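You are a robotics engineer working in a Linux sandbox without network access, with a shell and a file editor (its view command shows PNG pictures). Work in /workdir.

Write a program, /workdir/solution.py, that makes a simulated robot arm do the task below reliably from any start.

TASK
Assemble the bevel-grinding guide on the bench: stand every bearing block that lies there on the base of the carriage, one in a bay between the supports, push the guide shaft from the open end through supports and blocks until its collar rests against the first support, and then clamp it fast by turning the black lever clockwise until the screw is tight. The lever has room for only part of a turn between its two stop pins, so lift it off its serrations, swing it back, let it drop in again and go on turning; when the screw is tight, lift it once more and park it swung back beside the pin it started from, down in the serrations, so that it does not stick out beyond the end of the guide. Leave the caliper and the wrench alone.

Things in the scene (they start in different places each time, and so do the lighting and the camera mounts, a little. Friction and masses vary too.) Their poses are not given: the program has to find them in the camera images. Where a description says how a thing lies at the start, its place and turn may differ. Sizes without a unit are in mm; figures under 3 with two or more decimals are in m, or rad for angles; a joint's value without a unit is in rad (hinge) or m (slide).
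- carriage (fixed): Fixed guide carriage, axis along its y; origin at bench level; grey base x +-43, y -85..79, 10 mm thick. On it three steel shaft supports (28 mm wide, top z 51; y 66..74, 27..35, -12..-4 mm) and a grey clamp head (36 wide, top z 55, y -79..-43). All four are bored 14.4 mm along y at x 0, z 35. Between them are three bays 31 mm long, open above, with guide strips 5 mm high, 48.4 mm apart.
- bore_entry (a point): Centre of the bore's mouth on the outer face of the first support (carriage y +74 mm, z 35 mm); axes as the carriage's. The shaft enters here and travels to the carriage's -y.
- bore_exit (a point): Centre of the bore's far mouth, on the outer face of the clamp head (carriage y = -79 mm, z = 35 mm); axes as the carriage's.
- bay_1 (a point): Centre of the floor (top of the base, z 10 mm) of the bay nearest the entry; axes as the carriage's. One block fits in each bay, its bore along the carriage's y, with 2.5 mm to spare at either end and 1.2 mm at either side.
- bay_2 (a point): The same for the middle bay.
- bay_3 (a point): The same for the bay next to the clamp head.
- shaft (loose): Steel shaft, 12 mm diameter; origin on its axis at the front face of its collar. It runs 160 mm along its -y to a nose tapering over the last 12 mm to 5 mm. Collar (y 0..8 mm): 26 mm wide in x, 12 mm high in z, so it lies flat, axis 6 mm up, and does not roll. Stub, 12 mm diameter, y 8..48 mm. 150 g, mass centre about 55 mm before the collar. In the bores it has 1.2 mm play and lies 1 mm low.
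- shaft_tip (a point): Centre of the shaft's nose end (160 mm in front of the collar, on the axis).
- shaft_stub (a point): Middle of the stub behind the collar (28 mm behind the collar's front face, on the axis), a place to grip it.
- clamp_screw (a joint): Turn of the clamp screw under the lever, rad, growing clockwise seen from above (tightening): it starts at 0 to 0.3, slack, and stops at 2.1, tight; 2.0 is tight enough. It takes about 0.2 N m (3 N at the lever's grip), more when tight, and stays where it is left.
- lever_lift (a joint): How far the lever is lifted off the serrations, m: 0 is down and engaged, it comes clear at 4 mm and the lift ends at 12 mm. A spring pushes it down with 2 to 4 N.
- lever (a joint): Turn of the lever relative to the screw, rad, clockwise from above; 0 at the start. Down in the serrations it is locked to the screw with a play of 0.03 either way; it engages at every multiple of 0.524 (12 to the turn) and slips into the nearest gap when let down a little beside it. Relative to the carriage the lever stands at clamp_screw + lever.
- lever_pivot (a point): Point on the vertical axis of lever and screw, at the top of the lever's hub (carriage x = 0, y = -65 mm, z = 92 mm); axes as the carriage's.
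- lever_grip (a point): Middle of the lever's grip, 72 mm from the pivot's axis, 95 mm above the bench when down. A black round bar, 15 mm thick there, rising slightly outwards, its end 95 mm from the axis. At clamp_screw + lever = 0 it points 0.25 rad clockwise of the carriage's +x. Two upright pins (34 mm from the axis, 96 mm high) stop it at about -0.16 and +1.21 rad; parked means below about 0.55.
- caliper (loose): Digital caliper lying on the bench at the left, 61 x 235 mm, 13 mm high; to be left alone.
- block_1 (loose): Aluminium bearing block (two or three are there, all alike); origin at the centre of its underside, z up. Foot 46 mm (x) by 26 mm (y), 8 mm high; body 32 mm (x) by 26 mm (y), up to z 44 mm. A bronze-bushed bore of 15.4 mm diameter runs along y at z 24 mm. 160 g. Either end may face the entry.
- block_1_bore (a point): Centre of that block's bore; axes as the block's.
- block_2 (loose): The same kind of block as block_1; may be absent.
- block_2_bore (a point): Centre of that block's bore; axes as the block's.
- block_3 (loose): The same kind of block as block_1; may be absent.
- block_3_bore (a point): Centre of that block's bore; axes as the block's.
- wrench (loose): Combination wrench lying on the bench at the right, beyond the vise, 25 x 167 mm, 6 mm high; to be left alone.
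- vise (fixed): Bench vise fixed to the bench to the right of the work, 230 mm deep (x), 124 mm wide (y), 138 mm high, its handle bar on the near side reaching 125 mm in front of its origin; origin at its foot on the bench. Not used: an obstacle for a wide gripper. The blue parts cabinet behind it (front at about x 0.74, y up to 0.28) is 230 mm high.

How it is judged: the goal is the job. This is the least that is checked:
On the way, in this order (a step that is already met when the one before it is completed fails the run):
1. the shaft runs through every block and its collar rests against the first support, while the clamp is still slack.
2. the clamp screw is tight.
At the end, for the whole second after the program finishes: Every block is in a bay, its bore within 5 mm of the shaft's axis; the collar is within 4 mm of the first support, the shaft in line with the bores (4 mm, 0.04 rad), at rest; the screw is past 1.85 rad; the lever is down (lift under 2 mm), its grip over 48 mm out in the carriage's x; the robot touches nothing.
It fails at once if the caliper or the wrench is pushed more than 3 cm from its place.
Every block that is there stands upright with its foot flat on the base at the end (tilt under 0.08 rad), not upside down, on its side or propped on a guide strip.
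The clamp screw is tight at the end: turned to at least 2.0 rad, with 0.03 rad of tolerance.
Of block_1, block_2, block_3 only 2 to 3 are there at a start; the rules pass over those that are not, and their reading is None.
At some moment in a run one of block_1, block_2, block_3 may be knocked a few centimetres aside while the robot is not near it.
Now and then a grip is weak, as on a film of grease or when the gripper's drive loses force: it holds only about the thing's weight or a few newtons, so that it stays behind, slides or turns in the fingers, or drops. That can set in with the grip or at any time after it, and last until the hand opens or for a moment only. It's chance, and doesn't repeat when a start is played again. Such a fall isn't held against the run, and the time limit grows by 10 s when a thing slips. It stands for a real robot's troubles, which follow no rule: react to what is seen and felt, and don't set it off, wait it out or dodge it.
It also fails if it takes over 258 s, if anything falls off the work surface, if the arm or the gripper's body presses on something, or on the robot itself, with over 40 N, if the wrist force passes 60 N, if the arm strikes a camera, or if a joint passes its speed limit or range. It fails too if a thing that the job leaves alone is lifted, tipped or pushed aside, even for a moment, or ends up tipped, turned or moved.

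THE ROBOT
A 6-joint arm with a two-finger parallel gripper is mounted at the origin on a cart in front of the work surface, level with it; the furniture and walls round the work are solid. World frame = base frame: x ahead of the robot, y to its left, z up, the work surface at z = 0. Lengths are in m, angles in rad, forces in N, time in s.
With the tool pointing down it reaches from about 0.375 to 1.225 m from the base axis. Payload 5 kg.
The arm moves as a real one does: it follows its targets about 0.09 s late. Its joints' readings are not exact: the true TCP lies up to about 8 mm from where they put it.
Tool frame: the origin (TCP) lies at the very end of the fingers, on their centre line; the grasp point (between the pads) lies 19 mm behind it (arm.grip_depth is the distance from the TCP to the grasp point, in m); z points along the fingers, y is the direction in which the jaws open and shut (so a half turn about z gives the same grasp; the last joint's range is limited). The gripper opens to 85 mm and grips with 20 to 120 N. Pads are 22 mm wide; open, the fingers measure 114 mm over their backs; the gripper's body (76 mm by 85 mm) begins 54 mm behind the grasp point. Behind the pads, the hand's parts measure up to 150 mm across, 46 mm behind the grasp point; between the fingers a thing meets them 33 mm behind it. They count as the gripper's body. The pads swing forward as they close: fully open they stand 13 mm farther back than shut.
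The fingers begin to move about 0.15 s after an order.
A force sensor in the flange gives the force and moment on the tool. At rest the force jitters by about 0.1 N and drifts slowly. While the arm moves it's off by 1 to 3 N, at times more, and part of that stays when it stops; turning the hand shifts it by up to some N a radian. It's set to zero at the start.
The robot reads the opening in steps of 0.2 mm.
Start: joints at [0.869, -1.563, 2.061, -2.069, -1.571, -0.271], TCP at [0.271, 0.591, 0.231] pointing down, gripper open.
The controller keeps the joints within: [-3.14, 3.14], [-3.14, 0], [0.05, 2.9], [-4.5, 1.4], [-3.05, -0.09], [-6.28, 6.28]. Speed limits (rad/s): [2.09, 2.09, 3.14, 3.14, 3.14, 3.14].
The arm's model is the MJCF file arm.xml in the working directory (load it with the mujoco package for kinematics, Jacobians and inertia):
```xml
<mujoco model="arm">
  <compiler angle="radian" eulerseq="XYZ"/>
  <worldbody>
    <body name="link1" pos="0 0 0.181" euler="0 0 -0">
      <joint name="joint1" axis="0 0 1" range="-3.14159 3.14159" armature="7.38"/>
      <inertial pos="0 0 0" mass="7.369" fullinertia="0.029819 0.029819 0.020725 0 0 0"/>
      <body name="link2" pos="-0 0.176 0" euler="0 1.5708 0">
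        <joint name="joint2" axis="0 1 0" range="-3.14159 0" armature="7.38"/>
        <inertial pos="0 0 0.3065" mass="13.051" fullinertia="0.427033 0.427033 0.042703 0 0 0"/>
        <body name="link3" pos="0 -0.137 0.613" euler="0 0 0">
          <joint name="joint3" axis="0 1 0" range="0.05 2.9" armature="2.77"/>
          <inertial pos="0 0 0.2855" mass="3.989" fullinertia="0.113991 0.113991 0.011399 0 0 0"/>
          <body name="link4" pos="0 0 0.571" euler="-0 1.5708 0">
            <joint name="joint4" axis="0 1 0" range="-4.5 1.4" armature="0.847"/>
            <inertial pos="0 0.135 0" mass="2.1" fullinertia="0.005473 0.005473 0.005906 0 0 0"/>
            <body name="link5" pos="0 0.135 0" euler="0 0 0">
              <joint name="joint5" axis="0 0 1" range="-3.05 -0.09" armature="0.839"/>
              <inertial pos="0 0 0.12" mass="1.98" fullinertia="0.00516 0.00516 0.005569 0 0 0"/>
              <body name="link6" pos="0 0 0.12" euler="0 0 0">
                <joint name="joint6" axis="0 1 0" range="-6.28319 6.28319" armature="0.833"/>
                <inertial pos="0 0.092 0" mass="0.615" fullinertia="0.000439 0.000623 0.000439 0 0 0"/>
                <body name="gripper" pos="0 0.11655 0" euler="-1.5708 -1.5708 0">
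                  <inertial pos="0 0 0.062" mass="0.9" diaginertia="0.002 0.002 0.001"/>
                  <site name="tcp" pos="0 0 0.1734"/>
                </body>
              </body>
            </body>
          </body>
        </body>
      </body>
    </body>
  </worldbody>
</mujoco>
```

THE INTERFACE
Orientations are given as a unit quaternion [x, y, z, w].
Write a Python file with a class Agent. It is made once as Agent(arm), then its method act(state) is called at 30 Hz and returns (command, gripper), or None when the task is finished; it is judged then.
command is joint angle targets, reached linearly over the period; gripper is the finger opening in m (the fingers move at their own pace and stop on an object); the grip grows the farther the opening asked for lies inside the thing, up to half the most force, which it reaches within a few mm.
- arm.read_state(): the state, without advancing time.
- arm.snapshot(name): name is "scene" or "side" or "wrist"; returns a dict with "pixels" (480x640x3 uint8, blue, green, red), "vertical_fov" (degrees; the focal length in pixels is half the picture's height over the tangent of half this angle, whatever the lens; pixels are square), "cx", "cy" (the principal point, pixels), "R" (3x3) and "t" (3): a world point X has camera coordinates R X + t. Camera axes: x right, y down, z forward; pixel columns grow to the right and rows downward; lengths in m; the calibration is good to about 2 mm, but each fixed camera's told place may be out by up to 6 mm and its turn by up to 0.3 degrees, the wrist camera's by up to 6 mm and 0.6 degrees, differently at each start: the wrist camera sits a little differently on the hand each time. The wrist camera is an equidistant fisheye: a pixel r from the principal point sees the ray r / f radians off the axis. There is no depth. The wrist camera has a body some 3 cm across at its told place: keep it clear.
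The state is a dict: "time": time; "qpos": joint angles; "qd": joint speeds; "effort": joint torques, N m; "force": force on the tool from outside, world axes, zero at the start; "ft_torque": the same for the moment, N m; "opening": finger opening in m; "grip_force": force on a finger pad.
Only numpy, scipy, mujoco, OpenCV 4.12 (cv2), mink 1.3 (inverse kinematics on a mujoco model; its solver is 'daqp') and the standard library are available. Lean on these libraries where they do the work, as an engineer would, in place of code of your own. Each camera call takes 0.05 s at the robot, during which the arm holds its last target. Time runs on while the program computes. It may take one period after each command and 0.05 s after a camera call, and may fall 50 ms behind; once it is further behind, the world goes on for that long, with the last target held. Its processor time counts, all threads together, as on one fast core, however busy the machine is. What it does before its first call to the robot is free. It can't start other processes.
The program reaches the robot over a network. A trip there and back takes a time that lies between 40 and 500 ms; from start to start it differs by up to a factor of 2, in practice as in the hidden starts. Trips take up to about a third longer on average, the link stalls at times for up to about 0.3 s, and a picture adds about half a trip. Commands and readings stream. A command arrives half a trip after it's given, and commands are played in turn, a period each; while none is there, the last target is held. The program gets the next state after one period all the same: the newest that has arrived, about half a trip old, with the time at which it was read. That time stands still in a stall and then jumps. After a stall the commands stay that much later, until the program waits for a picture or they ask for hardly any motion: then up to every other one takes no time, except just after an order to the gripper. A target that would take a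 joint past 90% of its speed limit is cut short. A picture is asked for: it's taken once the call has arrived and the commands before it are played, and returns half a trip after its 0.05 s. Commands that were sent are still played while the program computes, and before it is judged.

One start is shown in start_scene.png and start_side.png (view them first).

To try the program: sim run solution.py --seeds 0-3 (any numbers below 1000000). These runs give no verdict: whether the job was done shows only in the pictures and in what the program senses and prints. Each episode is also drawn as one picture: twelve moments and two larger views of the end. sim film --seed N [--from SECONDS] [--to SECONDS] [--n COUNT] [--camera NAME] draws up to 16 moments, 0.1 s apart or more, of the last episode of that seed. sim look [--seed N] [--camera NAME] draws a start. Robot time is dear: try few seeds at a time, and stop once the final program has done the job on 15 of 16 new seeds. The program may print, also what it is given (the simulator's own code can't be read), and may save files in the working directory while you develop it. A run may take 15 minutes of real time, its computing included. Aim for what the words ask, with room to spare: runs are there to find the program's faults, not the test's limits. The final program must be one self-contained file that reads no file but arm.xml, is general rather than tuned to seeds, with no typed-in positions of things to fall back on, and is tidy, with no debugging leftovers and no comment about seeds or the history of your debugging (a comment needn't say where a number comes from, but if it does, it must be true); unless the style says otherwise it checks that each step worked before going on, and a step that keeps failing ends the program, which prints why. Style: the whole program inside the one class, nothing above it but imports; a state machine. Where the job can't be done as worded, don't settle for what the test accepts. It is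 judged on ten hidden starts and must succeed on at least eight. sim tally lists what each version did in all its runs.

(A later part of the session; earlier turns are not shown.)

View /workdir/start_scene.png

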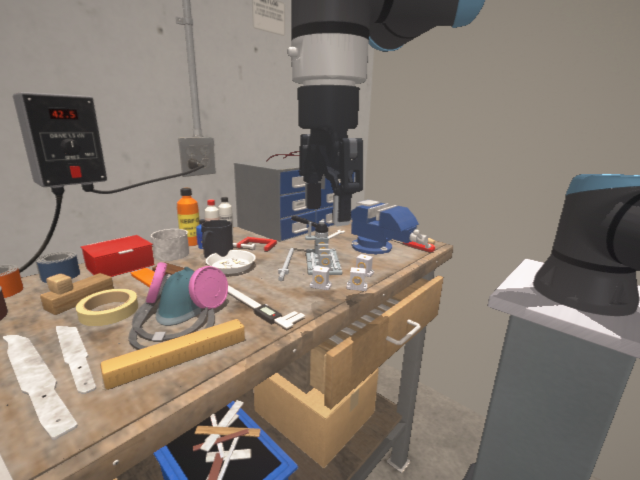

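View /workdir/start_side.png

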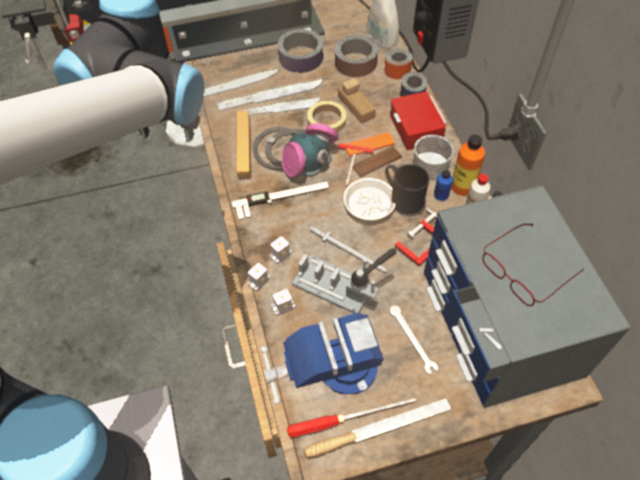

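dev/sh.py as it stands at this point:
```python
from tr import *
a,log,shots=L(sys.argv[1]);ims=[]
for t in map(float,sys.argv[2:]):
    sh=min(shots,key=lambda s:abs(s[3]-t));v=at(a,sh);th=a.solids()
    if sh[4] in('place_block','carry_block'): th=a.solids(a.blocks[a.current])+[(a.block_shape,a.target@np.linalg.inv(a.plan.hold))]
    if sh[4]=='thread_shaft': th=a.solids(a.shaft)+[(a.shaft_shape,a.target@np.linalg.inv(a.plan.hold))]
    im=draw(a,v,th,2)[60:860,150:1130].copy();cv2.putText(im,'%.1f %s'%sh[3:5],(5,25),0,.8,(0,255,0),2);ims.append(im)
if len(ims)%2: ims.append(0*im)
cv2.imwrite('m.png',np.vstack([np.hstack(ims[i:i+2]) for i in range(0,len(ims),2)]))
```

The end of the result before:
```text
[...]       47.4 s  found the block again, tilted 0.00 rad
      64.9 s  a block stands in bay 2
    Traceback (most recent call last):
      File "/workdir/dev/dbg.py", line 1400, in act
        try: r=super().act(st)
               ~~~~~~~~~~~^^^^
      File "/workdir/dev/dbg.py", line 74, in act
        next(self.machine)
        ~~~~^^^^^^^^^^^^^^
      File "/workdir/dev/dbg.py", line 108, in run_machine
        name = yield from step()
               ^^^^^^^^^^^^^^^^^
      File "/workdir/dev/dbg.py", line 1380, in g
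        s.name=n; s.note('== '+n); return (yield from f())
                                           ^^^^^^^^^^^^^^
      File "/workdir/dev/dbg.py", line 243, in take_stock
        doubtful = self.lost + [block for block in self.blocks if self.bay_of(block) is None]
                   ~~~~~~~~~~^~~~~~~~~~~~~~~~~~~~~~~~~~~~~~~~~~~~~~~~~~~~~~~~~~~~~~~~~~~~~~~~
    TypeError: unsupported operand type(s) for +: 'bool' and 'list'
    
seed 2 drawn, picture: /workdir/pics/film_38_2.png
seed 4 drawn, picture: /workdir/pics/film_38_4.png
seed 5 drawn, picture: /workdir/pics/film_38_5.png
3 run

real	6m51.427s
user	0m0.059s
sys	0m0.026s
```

```bash
cd /workdir; python3 dev/sh.py 4c 64.3 66.8; sed -n '420,1010p' solution.py | head -c 29500
```

View /workdir/m.png

```bash
cd /workdir; n=$(grep -n "def feel" solution.py | cut -d: -f1); sed -n "$n,\$p" solution.py | head -c 22000; awk 'length>120{print FILENAME": "FNR}' solution.py
```

```text
        lever = self.lever_pose(self.lever_angle)
        yield from self.move(lever @ self.downward(0, 0, self.TRAVEL_HEIGHT, np.pi))
        yield from self.travel(lever @ self.downward(0, 0, self.TRAVEL_HEIGHT, 0.1))
        views = yield from self.look_around(self.lever_hand(self.lever_angle)[:3, 3], 2)
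        if not self.locate_lever(views) or self.lever_angle > self.NOTCH / 2:
            return self.setback("the lever is not parked", "grip lever")
        lever, _ = self.fit(self.lever_shape, self.lever_pose(self.lever_angle), views, (2, 5))
        if lever[2, 3] > 0.002:
            return self.setback("the lever is not down in the serrations", "grip lever")
        self.report(f"done: the lever is parked at {self.lever_angle:.2f} rad, lift {1e3 * lever[2, 3]:.1f} mm")
        return "done"

    # ------------------------------------------------------------ where things are

    def solids(self, without=None):
        """All known things as (shape, pose), except the one with the given pose."""
        things = [(self.carriage_shape, self.carriage), (self.lever_shape, self.lever_pose(self.lever_angle)),
                  (self.shaft_shape, self.shaft), *self.bystanders,
                  *((self.block_shape, block) for block in self.blocks)]
        return [thing for thing in things if thing[1] is not without]

    def bay_of(self, block):
        """Index of the bay in which the block stands flat, or None."""
        local = np.linalg.inv(self.carriage) @ block
        if min(local[2, 2], abs(local[0, 0])) > np.cos(0.12) and abs(local[2, 0]) < 0.05:
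            for index, y in enumerate(self.BAYS):
                if (np.abs(local[:3, 3] - [0, y, self.BASE_TOP]) < [0.0028, 0.0045, 0.0018]).all():
                    return index
        return None

    def on_carriage(self, block):
        """Whether the block lies on the base or against it, in the way of the others."""
        return (np.abs(self.to_local(self.carriage, block[:3, 3])[:2]) < [0.06, 0.085]).all()

    def in_line(self, collar_y, aside=0.0):
        """Pose of the shaft along the bores, between the heights of the supports' and the blocks'."""
        return self.carriage @ self.pose(aside, collar_y, self.BORE_Z - 0.0003)

    def depth_of(self, shaft):
        """How far the shaft's nose has gone in at the entry; 0 if it is not in."""
        entry = self.to_local(shaft, self.in_line(self.ENTRY_Y)[:3, 3])
        return max(self.SHAFT_LENGTH + entry[1], 0) if np.hypot(entry[0], entry[2]) < 0.006 else 0

    def unrolled(self, shaft):
        x, y, z = shaft[:3, 1]
        return self.pose(*shaft[:3, 3], yaw=np.arctan2(-x, y), roll=np.arcsin(z))

    def lever_pose(self, angle):
        return self.carriage @ self.pose(y=self.PIVOT_Y, yaw=-0.25 - angle)

    def lever_hand(self, angle, lift=0.0):
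        """TCP pose on the lever's grip. The hand leans inward, so it sweeps no more room than the lever."""
        return self.lever_pose(angle) @ self.pose(0.073, 0, 0.081 + lift, np.pi, 0.3, np.pi)

    def locate_lever(self, views):
        """Read the lever's angle from the views; tell whether the black bar was seen."""
        def brightness(angle):
            spots = self.to_world(self.lever_pose(angle), self.lever_shape.edges[:, :3]
                                  + self.lever_shape.edges[:, 6:] * [0, 0.7, 0])
            return sum(cv2.remap(view.pixels, np.float32(self.project(view.camera, spots[None])), None,
                                 cv2.INTER_LINEAR, borderValue=(128,) * 3).mean() for view in views)

        darkest = sorted(np.arange(-0.2, 1.25, 0.02), key=brightness)[:3]
        lever, score = self.best_fit(self.lever_shape, map(self.lever_pose, darkest), views, (5,))
        if score > self.SEEN:
            self.lever_angle = -self.yaw_of(np.linalg.inv(self.lever_pose(0)) @ lever)
        return score > self.SEEN

    def locate_block(self, views, area, leaning):
        """Pose of a block not yet known within the area, or None.

        Unless it plainly stands upright, it is also sought toppled and, if asked, leaning on something.
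        """
        solids, middle, yaws = self.solids(), np.array([[0, 0, 0.022]]), np.arange(0, 2 * np.pi, 0.16)

        def best_of(stances, keep):
            guesses = (guess for guess in self.search(self.block_shape, views, area, stances, yaws, keep)
                       if self.clearance(self.to_world(guess, middle), solids) > 0.009)
            return self.fit_block(itertools.islice(guesses, 30), views, solids)

        fits = [best_of([self.stance(0, 0, floor) for floor in (0, self.BASE_TOP)], 6)]
        if fits[0][1] < self.CERTAIN or fits[0][0][2, 2] < np.cos(0.03):
            fits.append(best_of([self.stance(0, np.pi / 2, 0), self.stance(self.ON_SIDE, 0, 0)], 6))
            if leaning:
                fits.append(best_of([self.stance(pitch, roll, floor) for floor in (0, 0.005, 0.01, 0.015)
                                     for roll in np.arange(-4, 6) * np.pi / 10
                                     for pitch in np.linspace(0, 2.0, 1 + round(9 * np.cos(roll)))], 1))
        found, score = max(fits, key=lambda item: item[1])
        return found if score > self.SEEN else None

    def fit_block(self, guesses, views, solids):
        """The best free fit of a block, or a fit flat on bench or base if that is about as good."""
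        found, score = self.best_fit(self.block_shape, guesses, views, self.SPATIAL, solids)
        if found is not None and found[2, 2] > np.cos(0.15):
            x, y, z = self.to_world(found, np.array([0, 0, 0.035]))
            floor = self.BASE_TOP if z > 0.04 else 0.0
            flat = self.fit(self.block_shape, self.pose(x, y, floor, self.yaw_of(found)), views, self.PLANAR, solids)
            if flat[1] > score - 0.05:
                return flat
        return found, score

    def stance(self, pitch, roll, floor):
        """Pose of a block turned so, its middle over the origin, its lowest corner on the floor."""
        frame = self.pose(pitch=pitch, roll=roll) @ self.pose(z=-0.022)
        frame[2, 3] += floor - self.lowest(self.block_shape, frame)
        return frame

    def locate_shaft(self, views):
        """Pose of the shaft, or None: where it was left, hanging from the entry, or fallen."""
        solids = self.solids(self.shaft)

        def rated(guess):
            frame, score = self.fit(self.shaft_shape, guess, views, self.SPATIAL, solids)
            collar = self.fit(self.collar_shape, frame, views, (), solids, (2,))[1]
            return frame, (2 * score + collar) / 3

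        def best(guesses):
            return max(map(rated, guesses), key=lambda item: item[1])

        found, score = rated(self.shaft)
        if score < self.CERTAIN:
            hanging = [self.in_line(self.ENTRY_Y) @ self.pose(z=-0.001, roll=-droop) @ self.pose(y=out)
                       for out in np.arange(0, self.SHAFT_LENGTH, 0.006)
                       for droop in ((0.03, 0.028 / (out + self.STUB_END)) if out > 0.09 else (0.02,))]
            stances = [self.pose(z=height, roll=roll) for height, roll in
                       ((0.006, 0), (0.009, -0.06), (0.011, -0.1), (0.012, 0.04), (0.017, 0), (0.021, 0))]
            fallen = self.search(self.shaft_shape, views, self.around(self.shaft, 0.12), stances,
                                 self.yaw_of(self.unrolled(self.shaft)) + np.arange(-0.8, 0.8, 0.03), 4)
            fallen = [guess for guess in fallen if self.clearance(
                self.to_world(guess, self.shaft_shape.edges[:, :3] * [0, 1, 0]), solids) > 0.003]
            found, _ = best([found, *hanging, *fallen])
            found, score = best([found] + [self.unrolled(found) @ self.pose(y=y, pitch=turn) for y in (-0.003, 0.003)
                                           for turn in np.arange(6) * np.pi / 6])
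        if score < self.GLIMPSED:
            return None
        if abs(found[2, 1]) < 0.035 and self.to_world(found, np.array([0, -0.055, 0]))[2] < 0.0075:
            return self.pose(*found[:2, 3], 0.006, self.yaw_of(self.unrolled(found)))  # flat on the bench
        return found

    def review_hold(self):
        """See how the block sits in the fingers and make up for a shift; tell whether that was possible."""
        plan = self.plan
        yield from self.settle()
        self.slipped = False
        view = yield from self.look()
        expected = self.target @ np.linalg.inv(plan.hold)
        free = (1, 2, 3) if abs(plan.hold[0, 1]) > 0.5 else (0, 2, 4)
        guesses = [self.pose(z=-slide) @ expected for slide in (0, 0.004, 0.008, 0.012)]
        found, score = self.best_fit(self.block_shape, guesses, [view], free, self.solids(self.blocks[self.current]))
        shift, turn = self.separation(expected, found)
        if score < self.SEEN or shift > 0.014 or turn > 0.15:
            return False
        if shift > 0.0015 or turn > 0.03:
            self.report(f"the block has slid {1e3 * shift:.0f} mm in the fingers")
            plan.hold = np.linalg.inv(found) @ self.target
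            yield from self.move(expected @ plan.hold, 0.03)
        return True

    def shaft_in_hand(self, hold):
        """The same for the shaft."""
        view = yield from self.look()
        expected = self.target @ np.linalg.inv(hold)
        found, score = self.fit(self.rod_shape, expected, [view], self.PLANAR, self.solids(self.shaft))
        shift, turn = self.separation(expected, found)
        if score < self.GLIMPSED or shift > 0.004 or turn > 0.03:
            return None
        return np.linalg.inv(found) @ self.target

    # ------------------------------------------------------------------ planning

    def clearance(self, points, solids):
        """Least distance, up to 2 cm, from the points to the solids' boxes; negative inside."""
        least = 0.02
        for shape, frame in solids:
            local = self.to_local(frame, points)
            near = local[((local > shape.low.min(0) - least) & (local < shape.high.max(0) + least)).all(1)]
            if len(near):
                beyond = np.maximum(shape.low - near[:, None], near[:, None] - shape.high).T
                distance = np.sqrt((np.maximum(beyond, 0) ** 2).sum(0)) + np.minimum(beyond.max(0), 0)
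                least = max(min(least, distance.min()), 0.0)
        return least

    def sweep_is_clear(self, points, start, end, solids, margin):
        """Whether points fixed in a frame keep the margin while it moves from start to end."""
        shift, turn = self.separation(start, end)
        shares = np.linspace(1, 0, 2 + int(shift / 0.012 + turn / 0.2))
        return all(self.clearance(np.vstack([self.to_world(self.between(start, end, share), points)
                                             for share in shares[first::4]]), solids) >= margin
                   for first in range(min(4, len(shares))))

    def can_reach(self, grasp, opening, solids):
        """Whether the arm can bring the open hand down to the pose without touching anything."""
        if self.tilt_of(grasp) > self.MAX_TILT:
            return False
        hand, above = self.hand_points(opening), self.approach(grasp)
        closed = self.to_world(grasp, self.hand_points(min(opening, 0.026)))
        return (closed[:, 2].min() > 0.0005
                and self.sweep_is_clear(hand, above[-1], grasp, solids, 0.002)
                and self.sweep_is_clear(hand, above[0], above[-1], solids, 0.002)
                and (self.tilt_of(grasp) < 0.25 or (self.arm_allows(grasp) and self.arm_allows(above[0]))))

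    def arm_allows(self, frame):
        """Whether the joints stay in range, and forearm, wrist and camera clear of everything."""
        joints = self.joints
        for share in np.linspace(0, 1, 7)[1:]:
            joints = self.inverse(self.between(self.target, frame, share), joints)
        low, high = self.model.jnt_range[:5].T
        miss = max(self.separation(self.forward(joints, self.errors), frame))
        elbow, wrist, knuckle = (self.data.body(name).xpos for name in ("link3", "link4", "link5"))
        links = np.vstack([np.linspace(elbow, wrist, 20), np.linspace(wrist, knuckle, 6)])
        camera, solids = (frame @ self.nominal_mount)[:3, 3], self.solids()
        ball = self.unit(np.array(list(itertools.product((-1, 0, 1), repeat=3))))
        return (miss < 0.005 and (joints[:5] > low + 0.1).all() and (joints[:5] < high - 0.13).all()
                and min(np.hypot(*wrist[:2]), np.hypot(*knuckle[:2])) > 0.22 and wrist[2] > 0.14
                and self.clearance(np.vstack(links[:, None] + 0.07 * ball), solids) > 0.01
                and np.linalg.norm(links - camera, axis=1).min() > 0.11
                and camera[2] > (0.045 if camera[0] < self.OPEN_AREA[1, 0] else 0.09)
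                and self.clearance(camera + 0.02 * ball, solids) > 0.01)

    def block_grasps(self, axes):
        """Feasible grasps of the current block across the given axes, the most upright first."""
        block = self.blocks[self.current]
        options = []
        pitches = np.linspace(-np.pi, np.pi, 40, endpoint=False)
        for axis, flip, pitch, depth in itertools.product(axes, (0, np.pi), pitches, (0.008, 0.001)):
            if axis == 0 and abs(pitch) > 1.6:
                continue  # the foot would be between the fingers
            hold = self.pose(0, 0, 0.029, flip + np.pi / 2 * (1 - axis), pitch, np.pi) @ self.pose(z=depth)
            grasp = block @ hold
            cost = (self.tilt_of(grasp) - 60 * depth - 0.3 * grasp[2, 0]
                    + 0.03 * abs(self.wrap(self.yaw_of(grasp) - self.yaw_of(self.target))))
            if self.tilt_of(grasp) < self.MAX_TILT:
                options.append((cost, hold, (0.032, 0.026)[axis]))
        for _, hold, width in sorted(options, key=lambda option: option[0]):
            for opening in (width + 0.014, width + 0.007):
                if self.can_reach(block @ hold, opening, self.solids(block)):
                    yield SimpleNamespace(hold=hold, width=width, opening=opening)
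                    break

    def plan_seating(self):
        """A grasp and a route that take the current block straight into a free bay, or None."""
        taken = [self.bay_of(block) for block in self.blocks]
        bays = [y for index, y in enumerate(self.BAYS) if index not in taken][:taken.count(None)]
        goals = [self.carriage @ self.pose(0, y, self.BASE_TOP, yaw) for y in bays for yaw in (0, np.pi)]
        return self.plan_transfer(self.block_grasps((0,)), goals, (-0.074, 0.074))

    def plan_regrasp(self):
        """A grasp and a route that stand the current block on open bench, or None."""
        goals = [self.pose(*spot, yaw=self.yaw_of(self.carriage) + yaw)
                 for spot in self.roomy_spots() for yaw in np.arange(8) * np.pi / 4]
        return self.plan_transfer(self.block_grasps((0, 1)), goals, ())

    def plan_turning(self):
        """A grasp and a route that lay a toppled block so that it can be stood up next, or None."""
        up = self.blocks[self.current][2, :3]
        if up[2] > 0.7:
            return None
        lying = [self.pose(yaw=sign * np.pi / 2) @ self.stance(0, sign * np.pi / 2, 0) if abs(up[1]) > 0.7
                 else self.pose(yaw=(1 - sign) * np.pi / 2) @ self.stance(sign * self.ON_SIDE, 0, 0)
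                 for sign in (-1, 1)]  # each with its top towards +x
        places = (self.pose(*spot, yaw=yaw) for spot in self.roomy_spots() for yaw in np.arange(8) * np.pi / 4)
        solids, leaning = self.solids(self.blocks[self.current]), self.pose(z=0.013, pitch=1.05, roll=np.pi)
        places = itertools.islice((place for place in places
                                   if self.can_reach(place @ leaning @ self.pose(yaw=np.pi), 0.05, solids)), 8)
        return self.plan_transfer(self.block_grasps((0, 1)), [place @ pose for place in places for pose in lying], ())

    def roomy_spots(self):
        """A few places, the nearest first, with room all round for the hand."""
        block = self.blocks[self.current]
        circle = np.array([[np.cos(turn), np.sin(turn), 0] for turn in np.arange(0, 2 * np.pi, 0.3)])
        room = np.vstack([circle * radius + [0, 0, z] for radius, z in
                          ((0.012, 0.005), (0.03, 0.005), (0.04, 0.04), (0.07, 0.11))])
        spots = [spot for spot in self.open_spots(0.02)
                 if self.clearance(room + [*spot, 0], self.solids(block)) > 0.008]
        spots.sort(key=lambda spot: abs(np.linalg.norm(spot - block[:2, 3]) - 0.04))
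        return spots[::1 + len(spots) // 5]

    def open_spots(self, step):
        return np.array(list(itertools.product(*(np.arange(*span, step) for span in self.OPEN_AREA.T))))

    def plan_transfer(self, grasps, goals, lanes):
        """The first of the grasps with which there is a route to one of the goals, or None."""
        solids = self.solids(self.blocks[self.current])
        tries = 0
        for plan in grasps:
            ends = list(itertools.islice((goal for goal in goals
                                          if self.can_reach(goal @ plan.hold, plan.opening, solids)), 6))
            if ends and self.plan_route(plan, ends, lanes):
                return plan
            tries += bool(ends)
            if tries == 4:
                break
        return None

    def plan_route(self, plan, goals, lanes):
        """Give the plan the best route of block poses; tell whether there is one.

        Best is low over bare bench and into the bay from the side (a lane), because a block
        that falls from there stays on its foot. Failing that, it goes over the top.
        """
        block = self.blocks[self.current]
        solids, body = self.solids(block), self.block_shape.edges[::2, :3]
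        points = np.vstack([body, self.to_world(plan.hold, self.hand_points(plan.width))])

        def raised(frame, height, spot=None):
            shift = (0, 0) if spot is None else spot - frame[:2, 3]
            return self.pose(*shift, height - self.lowest(self.block_shape, frame)) @ frame

        def length(route):
            return sum(np.dot(self.separation(a, b), (1, 0.04)) + 0.04 for a, b in zip(route, route[1:]))

        def clear(start, end, margin, drop):
            key = start.tobytes(), end.tobytes(), drop
            if key not in known:
                below = self.pose(z=-drop)
                known[key] = ((not drop or self.sweep_is_clear(body, below @ start, below @ end, solids, 0.002))
                              and self.sweep_is_clear(points, start, end, solids, margin))
            return known[key]

        known = {}
        outward = self.unit(np.array([self.OPEN_AREA.mean(0) - block[:2, 3], -(block @ plan.hold)[:2, 2]]))
        slants = [np.zeros(2), *(0.03 * outward), *(0.06 * outward)]  # to get out from under the vise
        at_rest = self.clearance(self.to_world(block, points), solids)
        for height, drop in ((0.03, 0.028), (0.042, 0.024), (0.08, 0), (0.115, 0)):
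            lifts = (raised(block, max(height, self.lowest(self.block_shape, block)), block[:2, 3] + slant)
                     for slant in slants)
            lifted = next((lift for lift in lifts if clear(block, lift, min(0.003, at_rest - 0.0005), 0)), None)
            if lifted is None:
                continue
            margin = np.clip(self.clearance(self.to_world(lifted, points), solids) - 0.001, 0.0005, 0.006)
            options = []
            for goal in goals:
                over = raised(goal, height)
                offset = self.to_local(over, lifted[:3, 3])
                gate = over @ self.pose(x=offset[0])
                in_lane = lanes and abs(offset[0]) < max(lanes) and np.less(self.separation(lifted, gate), (0.012, 0.7)).all()
                if in_lane and clear(gate, over, 0.0015, 0):
                    plan.route, plan.over, plan.goal = [lifted, gate], over, goal
                    return True
                gates = [over] if not lanes or height > 0.05 else []
                gates += [gate for gate in (over @ self.pose(x=lane) for lane in lanes if height < 0.05)
                          if clear(gate, gate, margin, drop) and clear(gate, over, 0.0015, 0)]
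                for gate in gates:
                    detours = [[raised(frame, height, spot)] for spot in self.open_spots(0.035)
                               for frame in (lifted, gate)]
                    options += [([lifted, *detour, gate], over, goal) for detour in [[], *detours]]
            for route, over, goal in sorted(options, key=lambda option: length(option[0]))[:150]:
                if all(clear(a, b, margin, drop) for a, b in zip(route, route[1:])):
                    plan.route, plan.over, plan.goal = route, over, goal
                    return True
        return False

    def shaft_route(self):
        """Poses of the shaft from where it lies to just before the entry, passing the supports."""
        shaft, waiting = self.unrolled(self.shaft), self.ENTRY_Y + self.SHAFT_LENGTH + 0.007
        depth = self.depth_of(shaft)
        if depth > 0:
            return [self.in_line(self.ENTRY_Y + self.SHAFT_LENGTH - depth)]
        lifted = self.pose(*shaft[:2, 3], self.BORE_Z, self.yaw_of(shaft))
        nose = self.to_local(self.carriage, self.to_world(shaft, np.array([0, -self.SHAFT_LENGTH, 0])))
        beside = [self.in_line(waiting, np.clip(nose[0], -0.03, 0.03))] if nose[1] < self.ENTRY_Y + 0.005 else []
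        return [lifted, *beside, self.in_line(waiting)]

    # -------------------------------------------------------------------- motion

    def inverse(self, frame, joints):
        """Joint targets that put the TCP at the pose, found from nearby ones."""
        self.configuration.update(joints + self.errors[6:12])
        self.tcp_task.set_target(mink.SE3.from_matrix(np.linalg.inv(self.base_pose(self.errors)) @ frame))
        for _ in range(2):
            step = mink.solve_ik(self.configuration, [self.tcp_task], 1.0, "daqp", damping=1e-9)
            self.configuration.integrate_inplace(step, 1.0)
        return self.configuration.q - self.errors[6:12]

    def measured_pose(self):
        return self.forward(self.state["qpos"], self.errors)

    def aim(self, frame):
        self.target, self.joints = frame, self.inverse(frame, self.joints)

    def follow(self, path, duration, alarm=None, ramp=0.5):
        """Run along path(0..1), speeding up and slowing down for the ramp's share of the time.

        Tells whether the end was reached without an alarm. With an alarm set, the arm
        waits while no new readings arrive.
        """
        times = (np.arange(max(2, round(duration / self.PERIOD))) + 0.5)
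        times /= len(times)
        speeds = np.sin(np.pi / 2 * np.minimum(np.minimum(times, 1 - times) / ramp, 1)) ** 2
        for share in np.cumsum(speeds) / speeds.sum():
            while alarm and ramp < 0.5 and self.stale_periods > 2:
                yield
            if alarm and alarm():
                return False
            self.aim(path(share))
            yield
        return True

    def move(self, goal, speed=0.2, alarm=None):
        start = self.target
        shift, turn = self.separation(start, goal)
        lean = np.linalg.norm(start[:3, 2] - goal[:3, 2])
        duration = max(shift / speed, (turn + 2.5 * shift) / 1.25, lean / 0.45 + 2.5 * shift, 2.8 * np.sqrt(shift))
        return (yield from self.follow(lambda share: self.between(start, goal, share), duration, alarm))

    def feel(self, goal, speed, limit, alarm=None):
        """Creep to the goal; if the force changes by more than the limit, stay where it did."""
        yield from self.settle()
        start, alarm = self.target, self.either(self.force_over(limit), alarm)
        duration = self.separation(start, goal)[0] / speed + 0.15
        arrived = yield from self.follow(lambda share: self.between(start, goal, share), duration, alarm,
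                                         min(0.15 / duration, 0.4))
        if arrived:
            yield from self.settle(alarm)
        if arrived and not alarm():
            return True
        self.aim(self.measured_pose())
        yield
        return False

    def swing(self, angle, lift, speed, limit):
        """Turn the held lever to the angle; stop if the force changes by more than the limit."""
        start, alarm = self.lever_angle, self.either(self.force_over(limit), lambda: self.slipped)
        duration = abs(angle - start) / speed + 0.3
        arrived = yield from self.follow(lambda share: self.lever_hand(start + share * (angle - start), lift),
                                         duration, alarm, min(0.3 / duration, 0.4))
        if arrived:
            yield from self.settle(alarm)
        if arrived and not alarm():
            self.lever_angle = angle
            return True
        x, y, _ = self.to_local(self.lever_pose(0), self.measured_pose()[:3, 3])
        self.lever_angle = -np.arctan2(y, x)
        yield from self.move(self.lever_hand(self.lever_angle, lift))
        return False

    def travel(self, goal):
        """Move at travel height, turning the long way round if the last joint needs it."""
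        turn = self.wrap(self.yaw_of(goal) - self.yaw_of(self.target))
        if abs(self.joints[5] - turn) > 3.6:
            halfway = (self.target[:3, 3] + goal[:3, 3]) / 2
            yield from self.move(self.downward(*halfway, self.yaw_of(self.target) + turn / 2 + np.pi))
        yield from self.move(goal)

    def approach(self, grasp):
        """Poses from travel height down to just behind the grasp."""
        behind = grasp @ self.pose(z=-0.04)
        return [self.pose(z=max(0.0, self.TRAVEL_HEIGHT - behind[2, 3])) @ behind, behind]

    def reach(self, grasp):
        """Bring the hand down to the grasp; tell whether it got there without meeting anything."""
        above, behind = self.approach(grasp)
        yield from self.move(above)
        yield from self.move(behind)
        return (yield from self.feel(grasp, 0.03, 8))

    def withdraw(self):
        above, behind = self.approach(self.target)
        if self.tilt_of(self.target) > 0.02:
            yield from self.move(behind, 0.1)
        yield from self.move(above)

    def put_down(self, shape, hold):
        """If the fingers still have the thing, lower it until it rests on something."""
        height = self.lowest(shape, self.target @ np.linalg.inv(hold))
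        yield from self.feel(self.pose(z=0.001 - height) @ self.target, 0.012, 5, self.hand_is_empty)

    def settle(self, alarm=None):
        """Wait until the arm has caught up with its target."""
        start = self.state["time"]
        while self.state["time"] < start + 1.5 and not (alarm and alarm()):
            lag = np.abs(self.state["qpos"] - self.joints).max()
            held_back = self.state["time"] > start + 0.15 and np.abs(self.state["qd"]).max() < 0.006
            if lag < (3e-3 if held_back else 3e-4):
                break
            yield

    def set_jaw(self, opening):
        """Order an opening and wait until the fingers are there or have come to rest."""
        self.jaw, start, readings = opening, self.state["time"], {}
        while abs(self.state["opening"] - opening) > 0.0005 and self.state["time"] < start + 2:
            yield
            readings[self.state["time"]] = self.state["opening"]
            values = list(readings.values())
            if len(values) > 6 and np.ptp(values) > 0.001 and np.ptp(values[-6:]) < 0.0003:
                break

    def grip(self, width, squeeze):
        """Close on a thing of that width; tell whether it is held firmly."""
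        yield from self.set_jaw(width - squeeze)
        self.least_grip = max(20.0, 0.6 * self.state["grip_force"])
        self.slipped = self.grip_is_weak()
        return not self.slipped and self.state["opening"] < width + 0.001

    def let_go(self, opening):
        yield from self.set_jaw(max(opening, self.state["opening"] + 0.005))
        yield from self.withdraw()

    def force_over(self, limit):
        """An alarm for a change of the wrist force from what it is now."""
        before = np.array(self.state["force"])
        return lambda: np.linalg.norm(self.state["force"] - before) > limit

    def grip_is_weak(self):
        return self.state["grip_force"] < self.least_grip

    def hand_is_empty(self):
        return self.grip_is_weak() and self.state["opening"] < self.jaw + 0.0008

    @staticmethod
    def either(first, second):
        return lambda: first() or bool(second and second())

    def look(self):
        yield from self.settle()
        shot = self.arm.snapshot("wrist")
        self.state = self.arm.read_state()
        return self.make_view(shot, self.state["qpos"], self.state["opening"])

    def look_over_bench(self):
        views = []
        self.jaw = 0.085
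        for *place, roll in self.SURVEY_POSES:
            yield from self.travel(self.pose(*place, roll + np.pi))
            views.append((yield from self.look()))
        return views

    def look_around(self, point, count=3):
        """Views of the point from different sides, without turning the hand."""
        centre, views = self.downward(*point[:2], self.TRAVEL_HEIGHT, self.yaw_of(self.target)), []
        for x, y in ((-0.035, 0.045), (-0.065, -0.045), (-0.115, 0.01))[:count]:
            goal = centre @ self.pose(x, y)
            spot = np.minimum(goal[:2, 3], self.WORK_AREA[1] - [0.09, 0.02])
```

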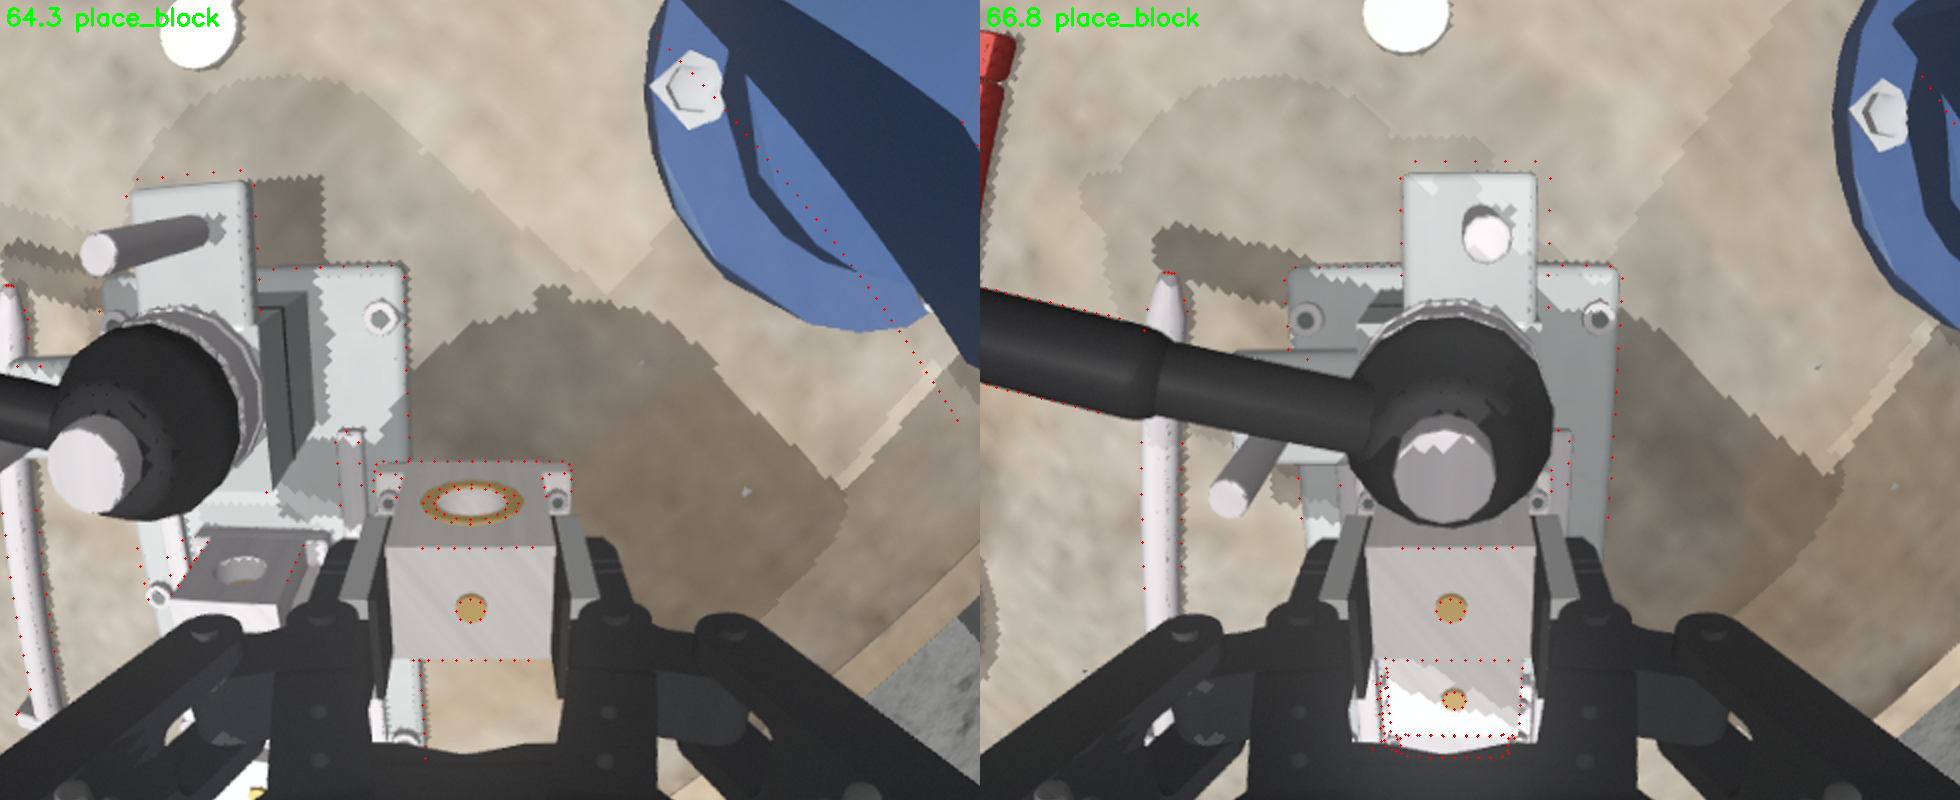

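```text
    def feel(self, goal, speed, limit, alarm=None):
        """Creep to the goal; if the force changes by more than the limit, stay where it did."""
        yield from self.settle()
        start, alarm = self.target, self.either(self.force_over(limit), alarm)
        duration = self.separation(start, goal)[0] / speed + 0.15
        arrived = yield from self.follow(lambda share: self.between(start, goal, share), duration, alarm,
                                         min(0.15 / duration, 0.4))
        if arrived:
            yield from self.settle(alarm)
        if arrived and not alarm():
            return True
        self.aim(self.measured_pose())
        yield
        return False

    def swing(self, angle, lift, speed, limit):
        """Turn the held lever to the angle; stop if the force changes by more than the limit."""
        start, alarm = self.lever_angle, self.either(self.force_over(limit), lambda: self.slipped)
        duration = abs(angle - start) / speed + 0.3
        arrived = yield from self.follow(lambda share: self.lever_hand(start + share * (angle - start), lift),
                                         duration, alarm, min(0.3 / duration, 0.4))
        if arrived:
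            yield from self.settle(alarm)
        if arrived and not alarm():
            self.lever_angle = angle
            return True
        x, y, _ = self.to_local(self.lever_pose(0), self.measured_pose()[:3, 3])
        self.lever_angle = -np.arctan2(y, x)
        yield from self.move(self.lever_hand(self.lever_angle, lift))
        return False

    def travel(self, goal):
        """Move at travel height, turning the long way round if the last joint needs it."""
        turn = self.wrap(self.yaw_of(goal) - self.yaw_of(self.target))
        if abs(self.joints[5] - turn) > 3.6:
            halfway = (self.target[:3, 3] + goal[:3, 3]) / 2
            yield from self.move(self.downward(*halfway, self.yaw_of(self.target) + turn / 2 + np.pi))
        yield from self.move(goal)

    def approach(self, grasp):
        """Poses from travel height down to just behind the grasp."""
        behind = grasp @ self.pose(z=-0.04)
        return [self.pose(z=max(0.0, self.TRAVEL_HEIGHT - behind[2, 3])) @ behind, behind]

    def reach(self, grasp):
        """Bring the hand down to the grasp; tell whether it got there without meeting anything."""
        above, behind = self.approach(grasp)
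        yield from self.move(above)
        yield from self.move(behind)
        return (yield from self.feel(grasp, 0.03, 8))

    def withdraw(self):
        above, behind = self.approach(self.target)
        if self.tilt_of(self.target) > 0.02:
            yield from self.move(behind, 0.1)
        yield from self.move(above)

    def put_down(self, shape, hold):
        """If the fingers still have the thing, lower it until it rests on something."""
        height = self.lowest(shape, self.target @ np.linalg.inv(hold))
        yield from self.feel(self.pose(z=0.001 - height) @ self.target, 0.012, 5, self.hand_is_empty)

    def settle(self, alarm=None):
        """Wait until the arm has caught up with its target."""
        start = self.state["time"]
        while self.state["time"] < start + 1.5 and not (alarm and alarm()):
            lag = np.abs(self.state["qpos"] - self.joints).max()
            held_back = self.state["time"] > start + 0.15 and np.abs(self.state["qd"]).max() < 0.006
            if lag < (3e-3 if held_back else 3e-4):
                break
            yield

    def set_jaw(self, opening):
        """Order an opening and wait until the fingers are there or have come to rest."""
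        self.jaw, start, readings = opening, self.state["time"], {}
        while abs(self.state["opening"] - opening) > 0.0005 and self.state["time"] < start + 2:
            yield
            readings[self.state["time"]] = self.state["opening"]
            values = list(readings.values())
            if len(values) > 6 and np.ptp(values) > 0.001 and np.ptp(values[-6:]) < 0.0003:
                break

    def grip(self, width, squeeze):
        """Close on a thing of that width; tell whether it is held firmly."""
        yield from self.set_jaw(width - squeeze)
        self.least_grip = max(20.0, 0.6 * self.state["grip_force"])
        self.slipped = self.grip_is_weak()
        return not self.slipped and self.state["opening"] < width + 0.001

    def let_go(self, opening):
        yield from self.set_jaw(max(opening, self.state["opening"] + 0.005))
        yield from self.withdraw()

    def force_over(self, limit):
        """An alarm for a change of the wrist force from what it is now."""
        before = np.array(self.state["force"])
        return lambda: np.linalg.norm(self.state["force"] - before) > limit

    def grip_is_weak(self):
        return self.state["grip_force"] < self.least_grip

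    def hand_is_empty(self):
        return self.grip_is_weak() and self.state["opening"] < self.jaw + 0.0008

    @staticmethod
    def either(first, second):
        return lambda: first() or bool(second and second())

    def look(self):
        yield from self.settle()
        shot = self.arm.snapshot("wrist")
        self.state = self.arm.read_state()
        return self.make_view(shot, self.state["qpos"], self.state["opening"])

    def look_over_bench(self):
        views = []
        self.jaw = 0.085
        for *place, roll in self.SURVEY_POSES:
            yield from self.travel(self.pose(*place, roll + np.pi))
            views.append((yield from self.look()))
        return views

    def look_around(self, point, count=3):
        """Views of the point from different sides, without turning the hand."""
        centre, views = self.downward(*point[:2], self.TRAVEL_HEIGHT, self.yaw_of(self.target)), []
        for x, y in ((-0.035, 0.045), (-0.065, -0.045), (-0.115, 0.01))[:count]:
            goal = centre @ self.pose(x, y)
            spot = np.minimum(goal[:2, 3], self.WORK_AREA[1] - [0.09, 0.02])
            goal[:2, 3] = spot * max(1.0, 0.39 / np.hypot(*spot))
            yield from self.move(goal)
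            views.append((yield from self.look()))
        return views

    # ------------------------------------------------------------------ geometry

    @staticmethod
    def pose(x=0.0, y=0.0, z=0.0, yaw=0.0, pitch=0.0, roll=0.0):
        frame = np.eye(4)
        frame[:3, :3] = Rotation.from_euler("ZYX", [yaw, pitch, roll]).as_matrix()
        frame[:3, 3] = x, y, z
        return frame

    def downward(self, x, y, z, yaw):
        """Pose of the TCP pointing down, the camera on the side that the yaw gives."""
        return self.pose(x, y, z, yaw, roll=np.pi)

    @staticmethod
    def nudge(twist):
        """The transform made of a shift and a rotation vector."""
        frame = np.eye(4)
        frame[:3, :3] = cv2.Rodrigues(np.array(twist[3:], float))[0]
        frame[:3, 3] = twist[:3]
        return frame

    def between(self, start, end, share):
        turn = Rotation.from_matrix(start[:3, :3].T @ end[:3, :3]).as_rotvec()
        return start @ self.nudge(share * np.hstack([self.to_local(start, end[:3, 3]), turn]))

    @staticmethod
    def separation(first, second):
        """Distance and angle between two poses."""
        cosine = (np.vdot(first[:3, :3], second[:3, :3]) - 1) / 2
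        return np.linalg.norm(first[:3, 3] - second[:3, 3]), np.arccos(min(max(cosine, -1), 1))

    @staticmethod
    def to_world(frame, points):
        return points @ frame[:3, :3].T + frame[:3, 3]

    @staticmethod
    def to_local(frame, points):
        return (points - frame[:3, 3]) @ frame[:3, :3]

    @staticmethod
    def around(frame, reach):
        """The corners of a square area about the pose."""
        return frame[:2, 3] + [[-reach], [reach]]

    @staticmethod
    def yaw_of(frame):
        return np.arctan2(frame[1, 0], frame[0, 0])

    @staticmethod
    def tilt_of(hand):
        return np.arccos(np.clip(-hand[2, 2], -1, 1))

    @staticmethod
    def wrap(angle):
        return (angle + np.pi) % (2 * np.pi) - np.pi

    @staticmethod
    def unit(vectors):
        return vectors / (np.linalg.norm(vectors, axis=-1, keepdims=True) + 1e-12)

    def lowest(self, shape, frame):
        return np.min(self.to_world(frame, shape.edges[:, :3])[:, 2] - np.abs(shape.edges[:, 6]))

    def build_shapes(self):
        """Describe each thing, in mm, by edge samples (to see it) and boxes (to avoid it).

        An edge sample is a point, a tangent and a signed radius; a sample with a radius
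        stands for the outline of a round bar around that point.
        """
        def line(a, b, step=3.0, radii=(0, 0)):
            a, b = np.array(a, float), np.array(b, float)
            count = max(1, round(np.linalg.norm(b - a) / step))
            share = (np.arange(count)[:, None] + 0.5) / count
            return np.hstack([(a + share * (b - a)) / 1e3, np.tile(self.unit(b - a), (count, 1)),
                              np.interp(share, [0, 1], radii) / 1e3])

        def rect(x0, x1, y0, y1, z, step=3.0):
            corners = [(x0, y0, z), (x1, y0, z), (x1, y1, z), (x0, y1, z)]
            return np.vstack([line(corners[i - 1], corners[i], step) for i in range(4)])

        def post(x0, x1, y0, y1, z0, z1):
            sides = [line((x, y, z0), (x, y, z1), 5) for x in (x0, x1) for y in (y0, y1)]
            return np.vstack([rect(x0, x1, y0, y1, z1)] + sides)

        def ring(centre, radius, axis, count=16):
            turn = np.linspace(0, 2 * np.pi, count, endpoint=False)[:, None]
            u, v = np.delete(np.eye(3), axis, 0)
            points = centre + radius * (np.cos(turn) * u + np.sin(turn) * v)
            return np.hstack([points / 1e3, np.cos(turn) * v - np.sin(turn) * u, 0 * turn])

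        def bar(a, b, r0, r1, step=5.0):
            return np.vstack([line(a, b, step, (s * r0, s * r1)) for s in (-1, 1)])

        def shape(edges, boxes):
            limits = np.array(boxes, float).reshape(-1, 3, 2) / 1e3
            return SimpleNamespace(edges=np.vstack(edges), low=limits[..., 0], high=limits[..., 1])

        supports = [(-14, 14, y, y + 8, 10, 51) for y in (66, 27, -12)]
        strips = [(24.2, 30.2, -43, 66, 10, 15), (-30.2, -24.2, -43, 66, 10, 15)]
        head = [(-18, 18, -79, -43, 10, 55), (-18, 18, -83, -47, 55, 78), (-12, 12, -77, -53, 78, 98)]
        pins = [(18, 45, -72, -49, 47, 55), (28, 39, -65, -55, 55, 96),
                (-19, 9, -110, -79, 47, 55), (-12, -1, -103, -93, 55, 96)]
        self.carriage_shape = shape(
            [rect(-43, 43, -85, 79, 9.5, 6)] + [post(*box[:4], 18, 51) for box in supports]
            + [rect(*box[:4], box[5], 6) for box in strips + pins[::2]] + [line((-18, -43, 55), (18, -43, 55))]
            + [ring((0, y, 35), r, 1) for y in (74, 35, -4, -43) for r in (7.2, 9.5)],
            [(-43, 43, -85, 79, 0, 9.5)] + supports + strips + head + pins)
        body = (-16, 16, -13, 13, 8, 44)
        self.block_shape = shape(
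            [post(*body), rect(16, 23, -13, 13, 8), rect(-23, -16, -13, 13, 8),
             rect(-23, 23, -13, 13, 0), ring((0, 0, 45.5), 2.7, 2, 8)]
            + [line((x, y, 0), (x, y, 8), 4) for x in (-23, 23) for y in (-13, 13)]
            + [ring((0, y, 24), r, 1) for y in (-13, 13) for r in (7.7, 10)],
            [body, (-23, 23, -13, 13, 0, 8)])
        self.collar_shape = shape([rect(-13, 13, 0, 8, 5.5, 2)], [(-13, 13, 0, 8, -6, 5.5)])
        self.rod_shape = shape(
            [bar((0, -148, 0), (0, 0, 0), 6, 6, 8), bar((0, -160, 0), (0, -148, 0), 2.5, 6, 3),
             bar((0, 8, 0), (0, 48, 0), 6, 6), line((-2, -160, 0), (2, -160, 0), 1)], [])
        self.shaft_shape = shape([self.rod_shape.edges, self.collar_shape.edges],
                                 [(-4, 4, -160, 48, -4, 4), (-13, 13, 0, 8, -6, 5.5)])
        self.lever_shape = shape([bar((54, 0, 92), (88, 0, 97.5), 7.5, 7.5, 2)],
                                 [(15, 50, -6, 6, 80, 97), (50, 72, -4, 4, 89, 97), (72, 95, -4, 4, 93, 101)])
        self.vise_shape = shape(
            [rect(-6, 1, -48, 48, 131), rect(24, 31, -48, 48, 131), rect(41, 85, -30, 30, 138),
             line((-42, 48, 130), (70, 48, 130)), line((-78, 48, 87), (-10, 48, 87)),
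             line((-10, 48, 63), (95, 48, 63))],
            [(-85, 0, -48, 48, 86, 130), (-12, 100, -48, 48, 20, 130), (-110, 0, -30, 30, 40, 120),
             (40, 86, -31, 31, 0, 138), (-22, 102, -35, 35, 0, 30), (-12, 92, -52, 52, 0, 30),
             (5, 75, -63, 63, 0, 30), (-126, -104, -60, 60, 70, 114)])
        self.fence_shape = shape(  # keeps the hand out of the clutter beyond the work area's far corner
            [np.empty((0, 7))], [(0, 400, -800, 400, 0, 260), (-320, 400, 0, 400, 0, 130)])
        self.caliper_shape = shape(
            [rect(-28, 118, -8, 8, 4, 6), rect(-83, -28, -14, 16, 12), rect(-111, -99, -45, -8, 4),
             rect(-93, -83, -43, -8, 4)],
            [(-119, 119, -9, 9, 0, 4), (-84, -24, -18, 17, 0, 12), (-112, -82, -46, 0, 0, 4)])

    def hand_parts(self, opening):
        """The hand's convex parts, each as points on its surface in the tool frame."""
        def link(start, end, half_x, half_thickness):
            start, end = np.array(start), np.array(end)
            normal = self.unit(end - start)[::-1] * [1, -1] * half_thickness
            spine = np.linspace(start, end, 2 + int(np.linalg.norm(end - start) / 12))
            shares = np.linspace(-1, 1, 3 if half_x < 20 else 7)
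            return np.array([(u * half_x, *(point + v * normal)) for point in spine
                             for u in shares for v in shares if max(abs(u), abs(v)) == 1]) / 1e3

        gap = opening * 500
        tip = np.sqrt(57.15 ** 2 - (gap - 5) ** 2) - 57
        elbow = (55 + gap / 6, -88 - gap / 2)
        finger = [link((gap + 4, tip), (gap + 4, tip - 12), 11, 4),
                  link((gap + 7, tip - 12), (gap + 7, tip - 42), 11, 7),
                  link((gap + 1, tip - 44), (gap + 30, tip - 50), 13, 8),
                  link((0.75 * gap + 10, tip - 55), (13, -101), 19, 7),
                  link((gap + 25, tip - 45), elbow, 14, 7)]
        palm = [link((0, -73), (0, -173), 38, 42.5), link((-elbow[0], elbow[1]), elbow, 14, 7)]
        return finger + [part * [1, -1, 1] for part in finger] + palm

    def hand_points(self, opening):
        if opening not in self.hand_cache:
            camera = self.nominal_mount[:3, 3] + list(itertools.product((-0.022, 0, 0.022), repeat=3))
            self.hand_cache[opening] = np.vstack([*self.hand_parts(opening), camera])
        return self.hand_cache[opening]

    # --------------------------------------------------------------- calibration

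    def forward(self, joints, errors):
        """True TCP pose in the bench's frame for the joint readings.

        The errors are those of the camera mount (6), the joint readings (6) and the
        bench's height and tilt (3).
        """
        self.data.qpos[:] = joints + errors[6:12]
        mujoco.mj_kinematics(self.model, self.data)
        frame = np.eye(4)
        frame[:3, :3] = self.data.site("tcp").xmat.reshape(3, 3)
        frame[:3, 3] = self.data.site("tcp").xpos
        return self.base_pose(errors) @ frame

    def base_pose(self, errors):
        return self.nudge([0, 0, *errors[12:], 0])

    def camera_pose(self, joints, errors):
        return self.forward(joints, errors) @ self.nominal_mount @ self.nudge(errors[:6])

    def project(self, camera, points):
        local = self.to_local(camera, points)
        radius = np.hypot(local[..., 0], local[..., 1]) + 1e-9
        scale = self.focal * np.arctan2(radius, local[..., 2]) / radius
        return local[..., :2] * scale[..., None] + self.centre

    def onto_bench(self, camera, pixels):
        offset = (pixels - self.centre) / self.focal
        angle = np.linalg.norm(offset, axis=1, keepdims=True)
        rays = np.hstack([offset * np.sinc(angle / np.pi), np.cos(angle)]) @ camera[:3, :3].T
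        return camera[:2, 3] - rays[:, :2] * camera[2, 3] / rays[:, 2:]

    def plan_map(self, view, origin, size, cell, height):
        """For cv2.remap: the pixels that show a level grid at the given height."""
        rows, columns = np.indices(size[::-1])
        grid = np.dstack([origin[0] + columns * cell, origin[1] + rows * cell,
                          np.full(rows.shape, height)])
        return self.project(view.camera, grid).astype(np.float32)

    def make_view(self, shot, joints, opening):
        """A wrist picture with its pose, its shadow-proof colours and a mask without the hand."""
        if self.nominal_mount is None:
            told = np.eye(4)
            told[:3, :3], told[:3, 3] = shot["R"], shot["t"]
            self.nominal_mount = np.linalg.inv(told @ self.forward(joints, np.zeros(15)))
            self.focal = len(shot["pixels"]) / 2 / np.tan(np.radians(shot["vertical_fov"]) / 2)
            self.centre = np.array([shot["cx"], shot["cy"]])
        pixels = shot["pixels"]
        mixing = np.float32([[1 / 3, 1 / 3, 1 / 3], [-1.2, 0, 1.2], [-0.6, 1.2, -0.6]])
        colours = cv2.transform(cv2.log(cv2.GaussianBlur(np.float32(pixels), (0, 0), 0.6) + 50), mixing)
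        free = np.ones(pixels.shape[:2], np.uint8)
        free[415:] = 0  # the gripper's body
        mount = self.nominal_mount @ self.nudge(self.errors[:6])
        for part in self.hand_parts(opening)[:-2]:
            cv2.fillConvexPoly(free, cv2.convexHull(np.int32(self.project(mount, part).round())), 0)
        return SimpleNamespace(pixels=pixels, colours=colours, free=cv2.erode(free, np.ones((7, 7), np.uint8)),
                               joints=np.array(joints), camera=self.camera_pose(joints, self.errors))

    def match_bench(self, views, levels):
        """Pixel pairs that show the same bit of the bench's texture in two views."""
        cell, origin = 0.0008, self.WORK_AREA[0]
        size = (np.ptp(self.WORK_AREA, axis=0) / cell).astype(int)
        plans, masks, matches = [], [], []
        for view in views:
            where = self.plan_map(view, origin, size, cell, 0.0)
            light, warmth, _ = cv2.split(cv2.remap(view.colours, where, None, cv2.INTER_LINEAR))
            detail = cv2.GaussianBlur(light, (0, 0), 0.8) - cv2.GaussianBlur(light, (0, 0), 4 + levels)
            plans.append(np.uint8(128 + 127 * np.tanh(18 * detail)))
            free = cv2.remap(view.free, where, None, cv2.INTER_NEAREST) > 0
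            bench = free & (warmth > np.median(warmth[free]) - 0.15)
            masks.append(np.uint8(cv2.blur(np.float32(bench), (21, 21)) > 0.95))
        for i in range(len(views) - 1):
            corners = cv2.goodFeaturesToTrack(plans[i], 300, 0.003, 14, mask=masks[i], blockSize=11)
            for j in range(i + 1, len(views) if corners is not None else 0):
                first = corners[masks[j][tuple(corners[:, 0, ::-1].astype(int).T)] > 0]
                if len(first) == 0:
                    continue
                second, found, misfit = cv2.calcOpticalFlowPyrLK(
                    plans[i], plans[j], first, None, winSize=(23, 23), maxLevel=levels)
                good = (found[:, 0] > 0) & (misfit[:, 0] < 12)
                spots = [np.pad(p[good, 0] * cell + origin, ((0, 0), (0, 1))) for p in (first, second)]
                matches.append((i, j, self.project(views[i].camera, spots[0]),
                                self.project(views[j].camera, spots[1])))
        return matches

    def calibrate(self, views):
        """Find the errors that make all views of the bench agree; tell whether they then do."""
        spread = np.array([0.004] * 3 + [0.007] * 3 + [0.001] + [0.004] * 4 + [0.001] + [0.002] * 3)

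        def disagreement(scaled, matches, noise):
            cameras = [self.camera_pose(view.joints, scaled * spread) for view in views]
            gaps = [self.onto_bench(cameras[i], a) - self.onto_bench(cameras[j], b)
                    for i, j, a, b in matches]
            return np.concatenate([gap.ravel() / noise for gap in gaps] + [scaled / 2])

        for levels, noise in ((3, 0.002), (2, 0.0005), (0, 0.0002)):
            fit = least_squares(disagreement, self.errors / spread, loss="cauchy", max_nfev=12,
                                args=(self.match_bench(views, levels), noise))
            self.errors = fit.x * spread
            for view in views:
                view.camera = self.camera_pose(view.joints, self.errors)
        return len(fit.fun) > 400 and np.median(np.abs(fit.fun)) < 1.5

    # -------------------------------------------------------------------- vision

    def hidden(self, points, eye, solids):
        """Which of the points the boxes of the (shape, pose) solids hide from the eye."""
        result = np.zeros(len(points), bool)
        for shape, frame in solids:
            start = self.to_local(frame, points)[:, None]
            ray = self.to_local(frame, eye) - start + 1e-9
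            near, far = (shape.low + 2e-4 - start) / ray, (shape.high - 2e-4 - start) / ray
            enter, leave = np.minimum(near, far).max(2), np.maximum(near, far).min(2)
            result |= ((enter < leave) & (leave > 0)).any(1)
        return result

    def outline(self, shape, frame, view, solids):
        """The shape's edge samples that the view shows: points, pixels and image normals."""
        eye = view.camera[:3, 3]
        points = self.to_world(frame, shape.edges[:, :3])
        tangents = shape.edges[:, 3:6] @ frame[:3, :3].T
        points = points + shape.edges[:, 6:] * self.unit(np.cross(tangents, eye - points))
        pixels = self.project(view.camera, points)
        seen = cv2.remap(view.free, np.float32(pixels[None]), None, cv2.INTER_NEAREST)[0] > 0
        seen &= (pixels > 6).all(1) & (pixels[:, 0] < view.free.shape[1] - 7)
        seen &= ~self.hidden(points, eye, [(shape, frame), *solids])
        along = self.unit(self.project(view.camera, points + 1e-4 * tangents) - pixels)
        return points[seen], pixels[seen], alosolution.py: 755
```

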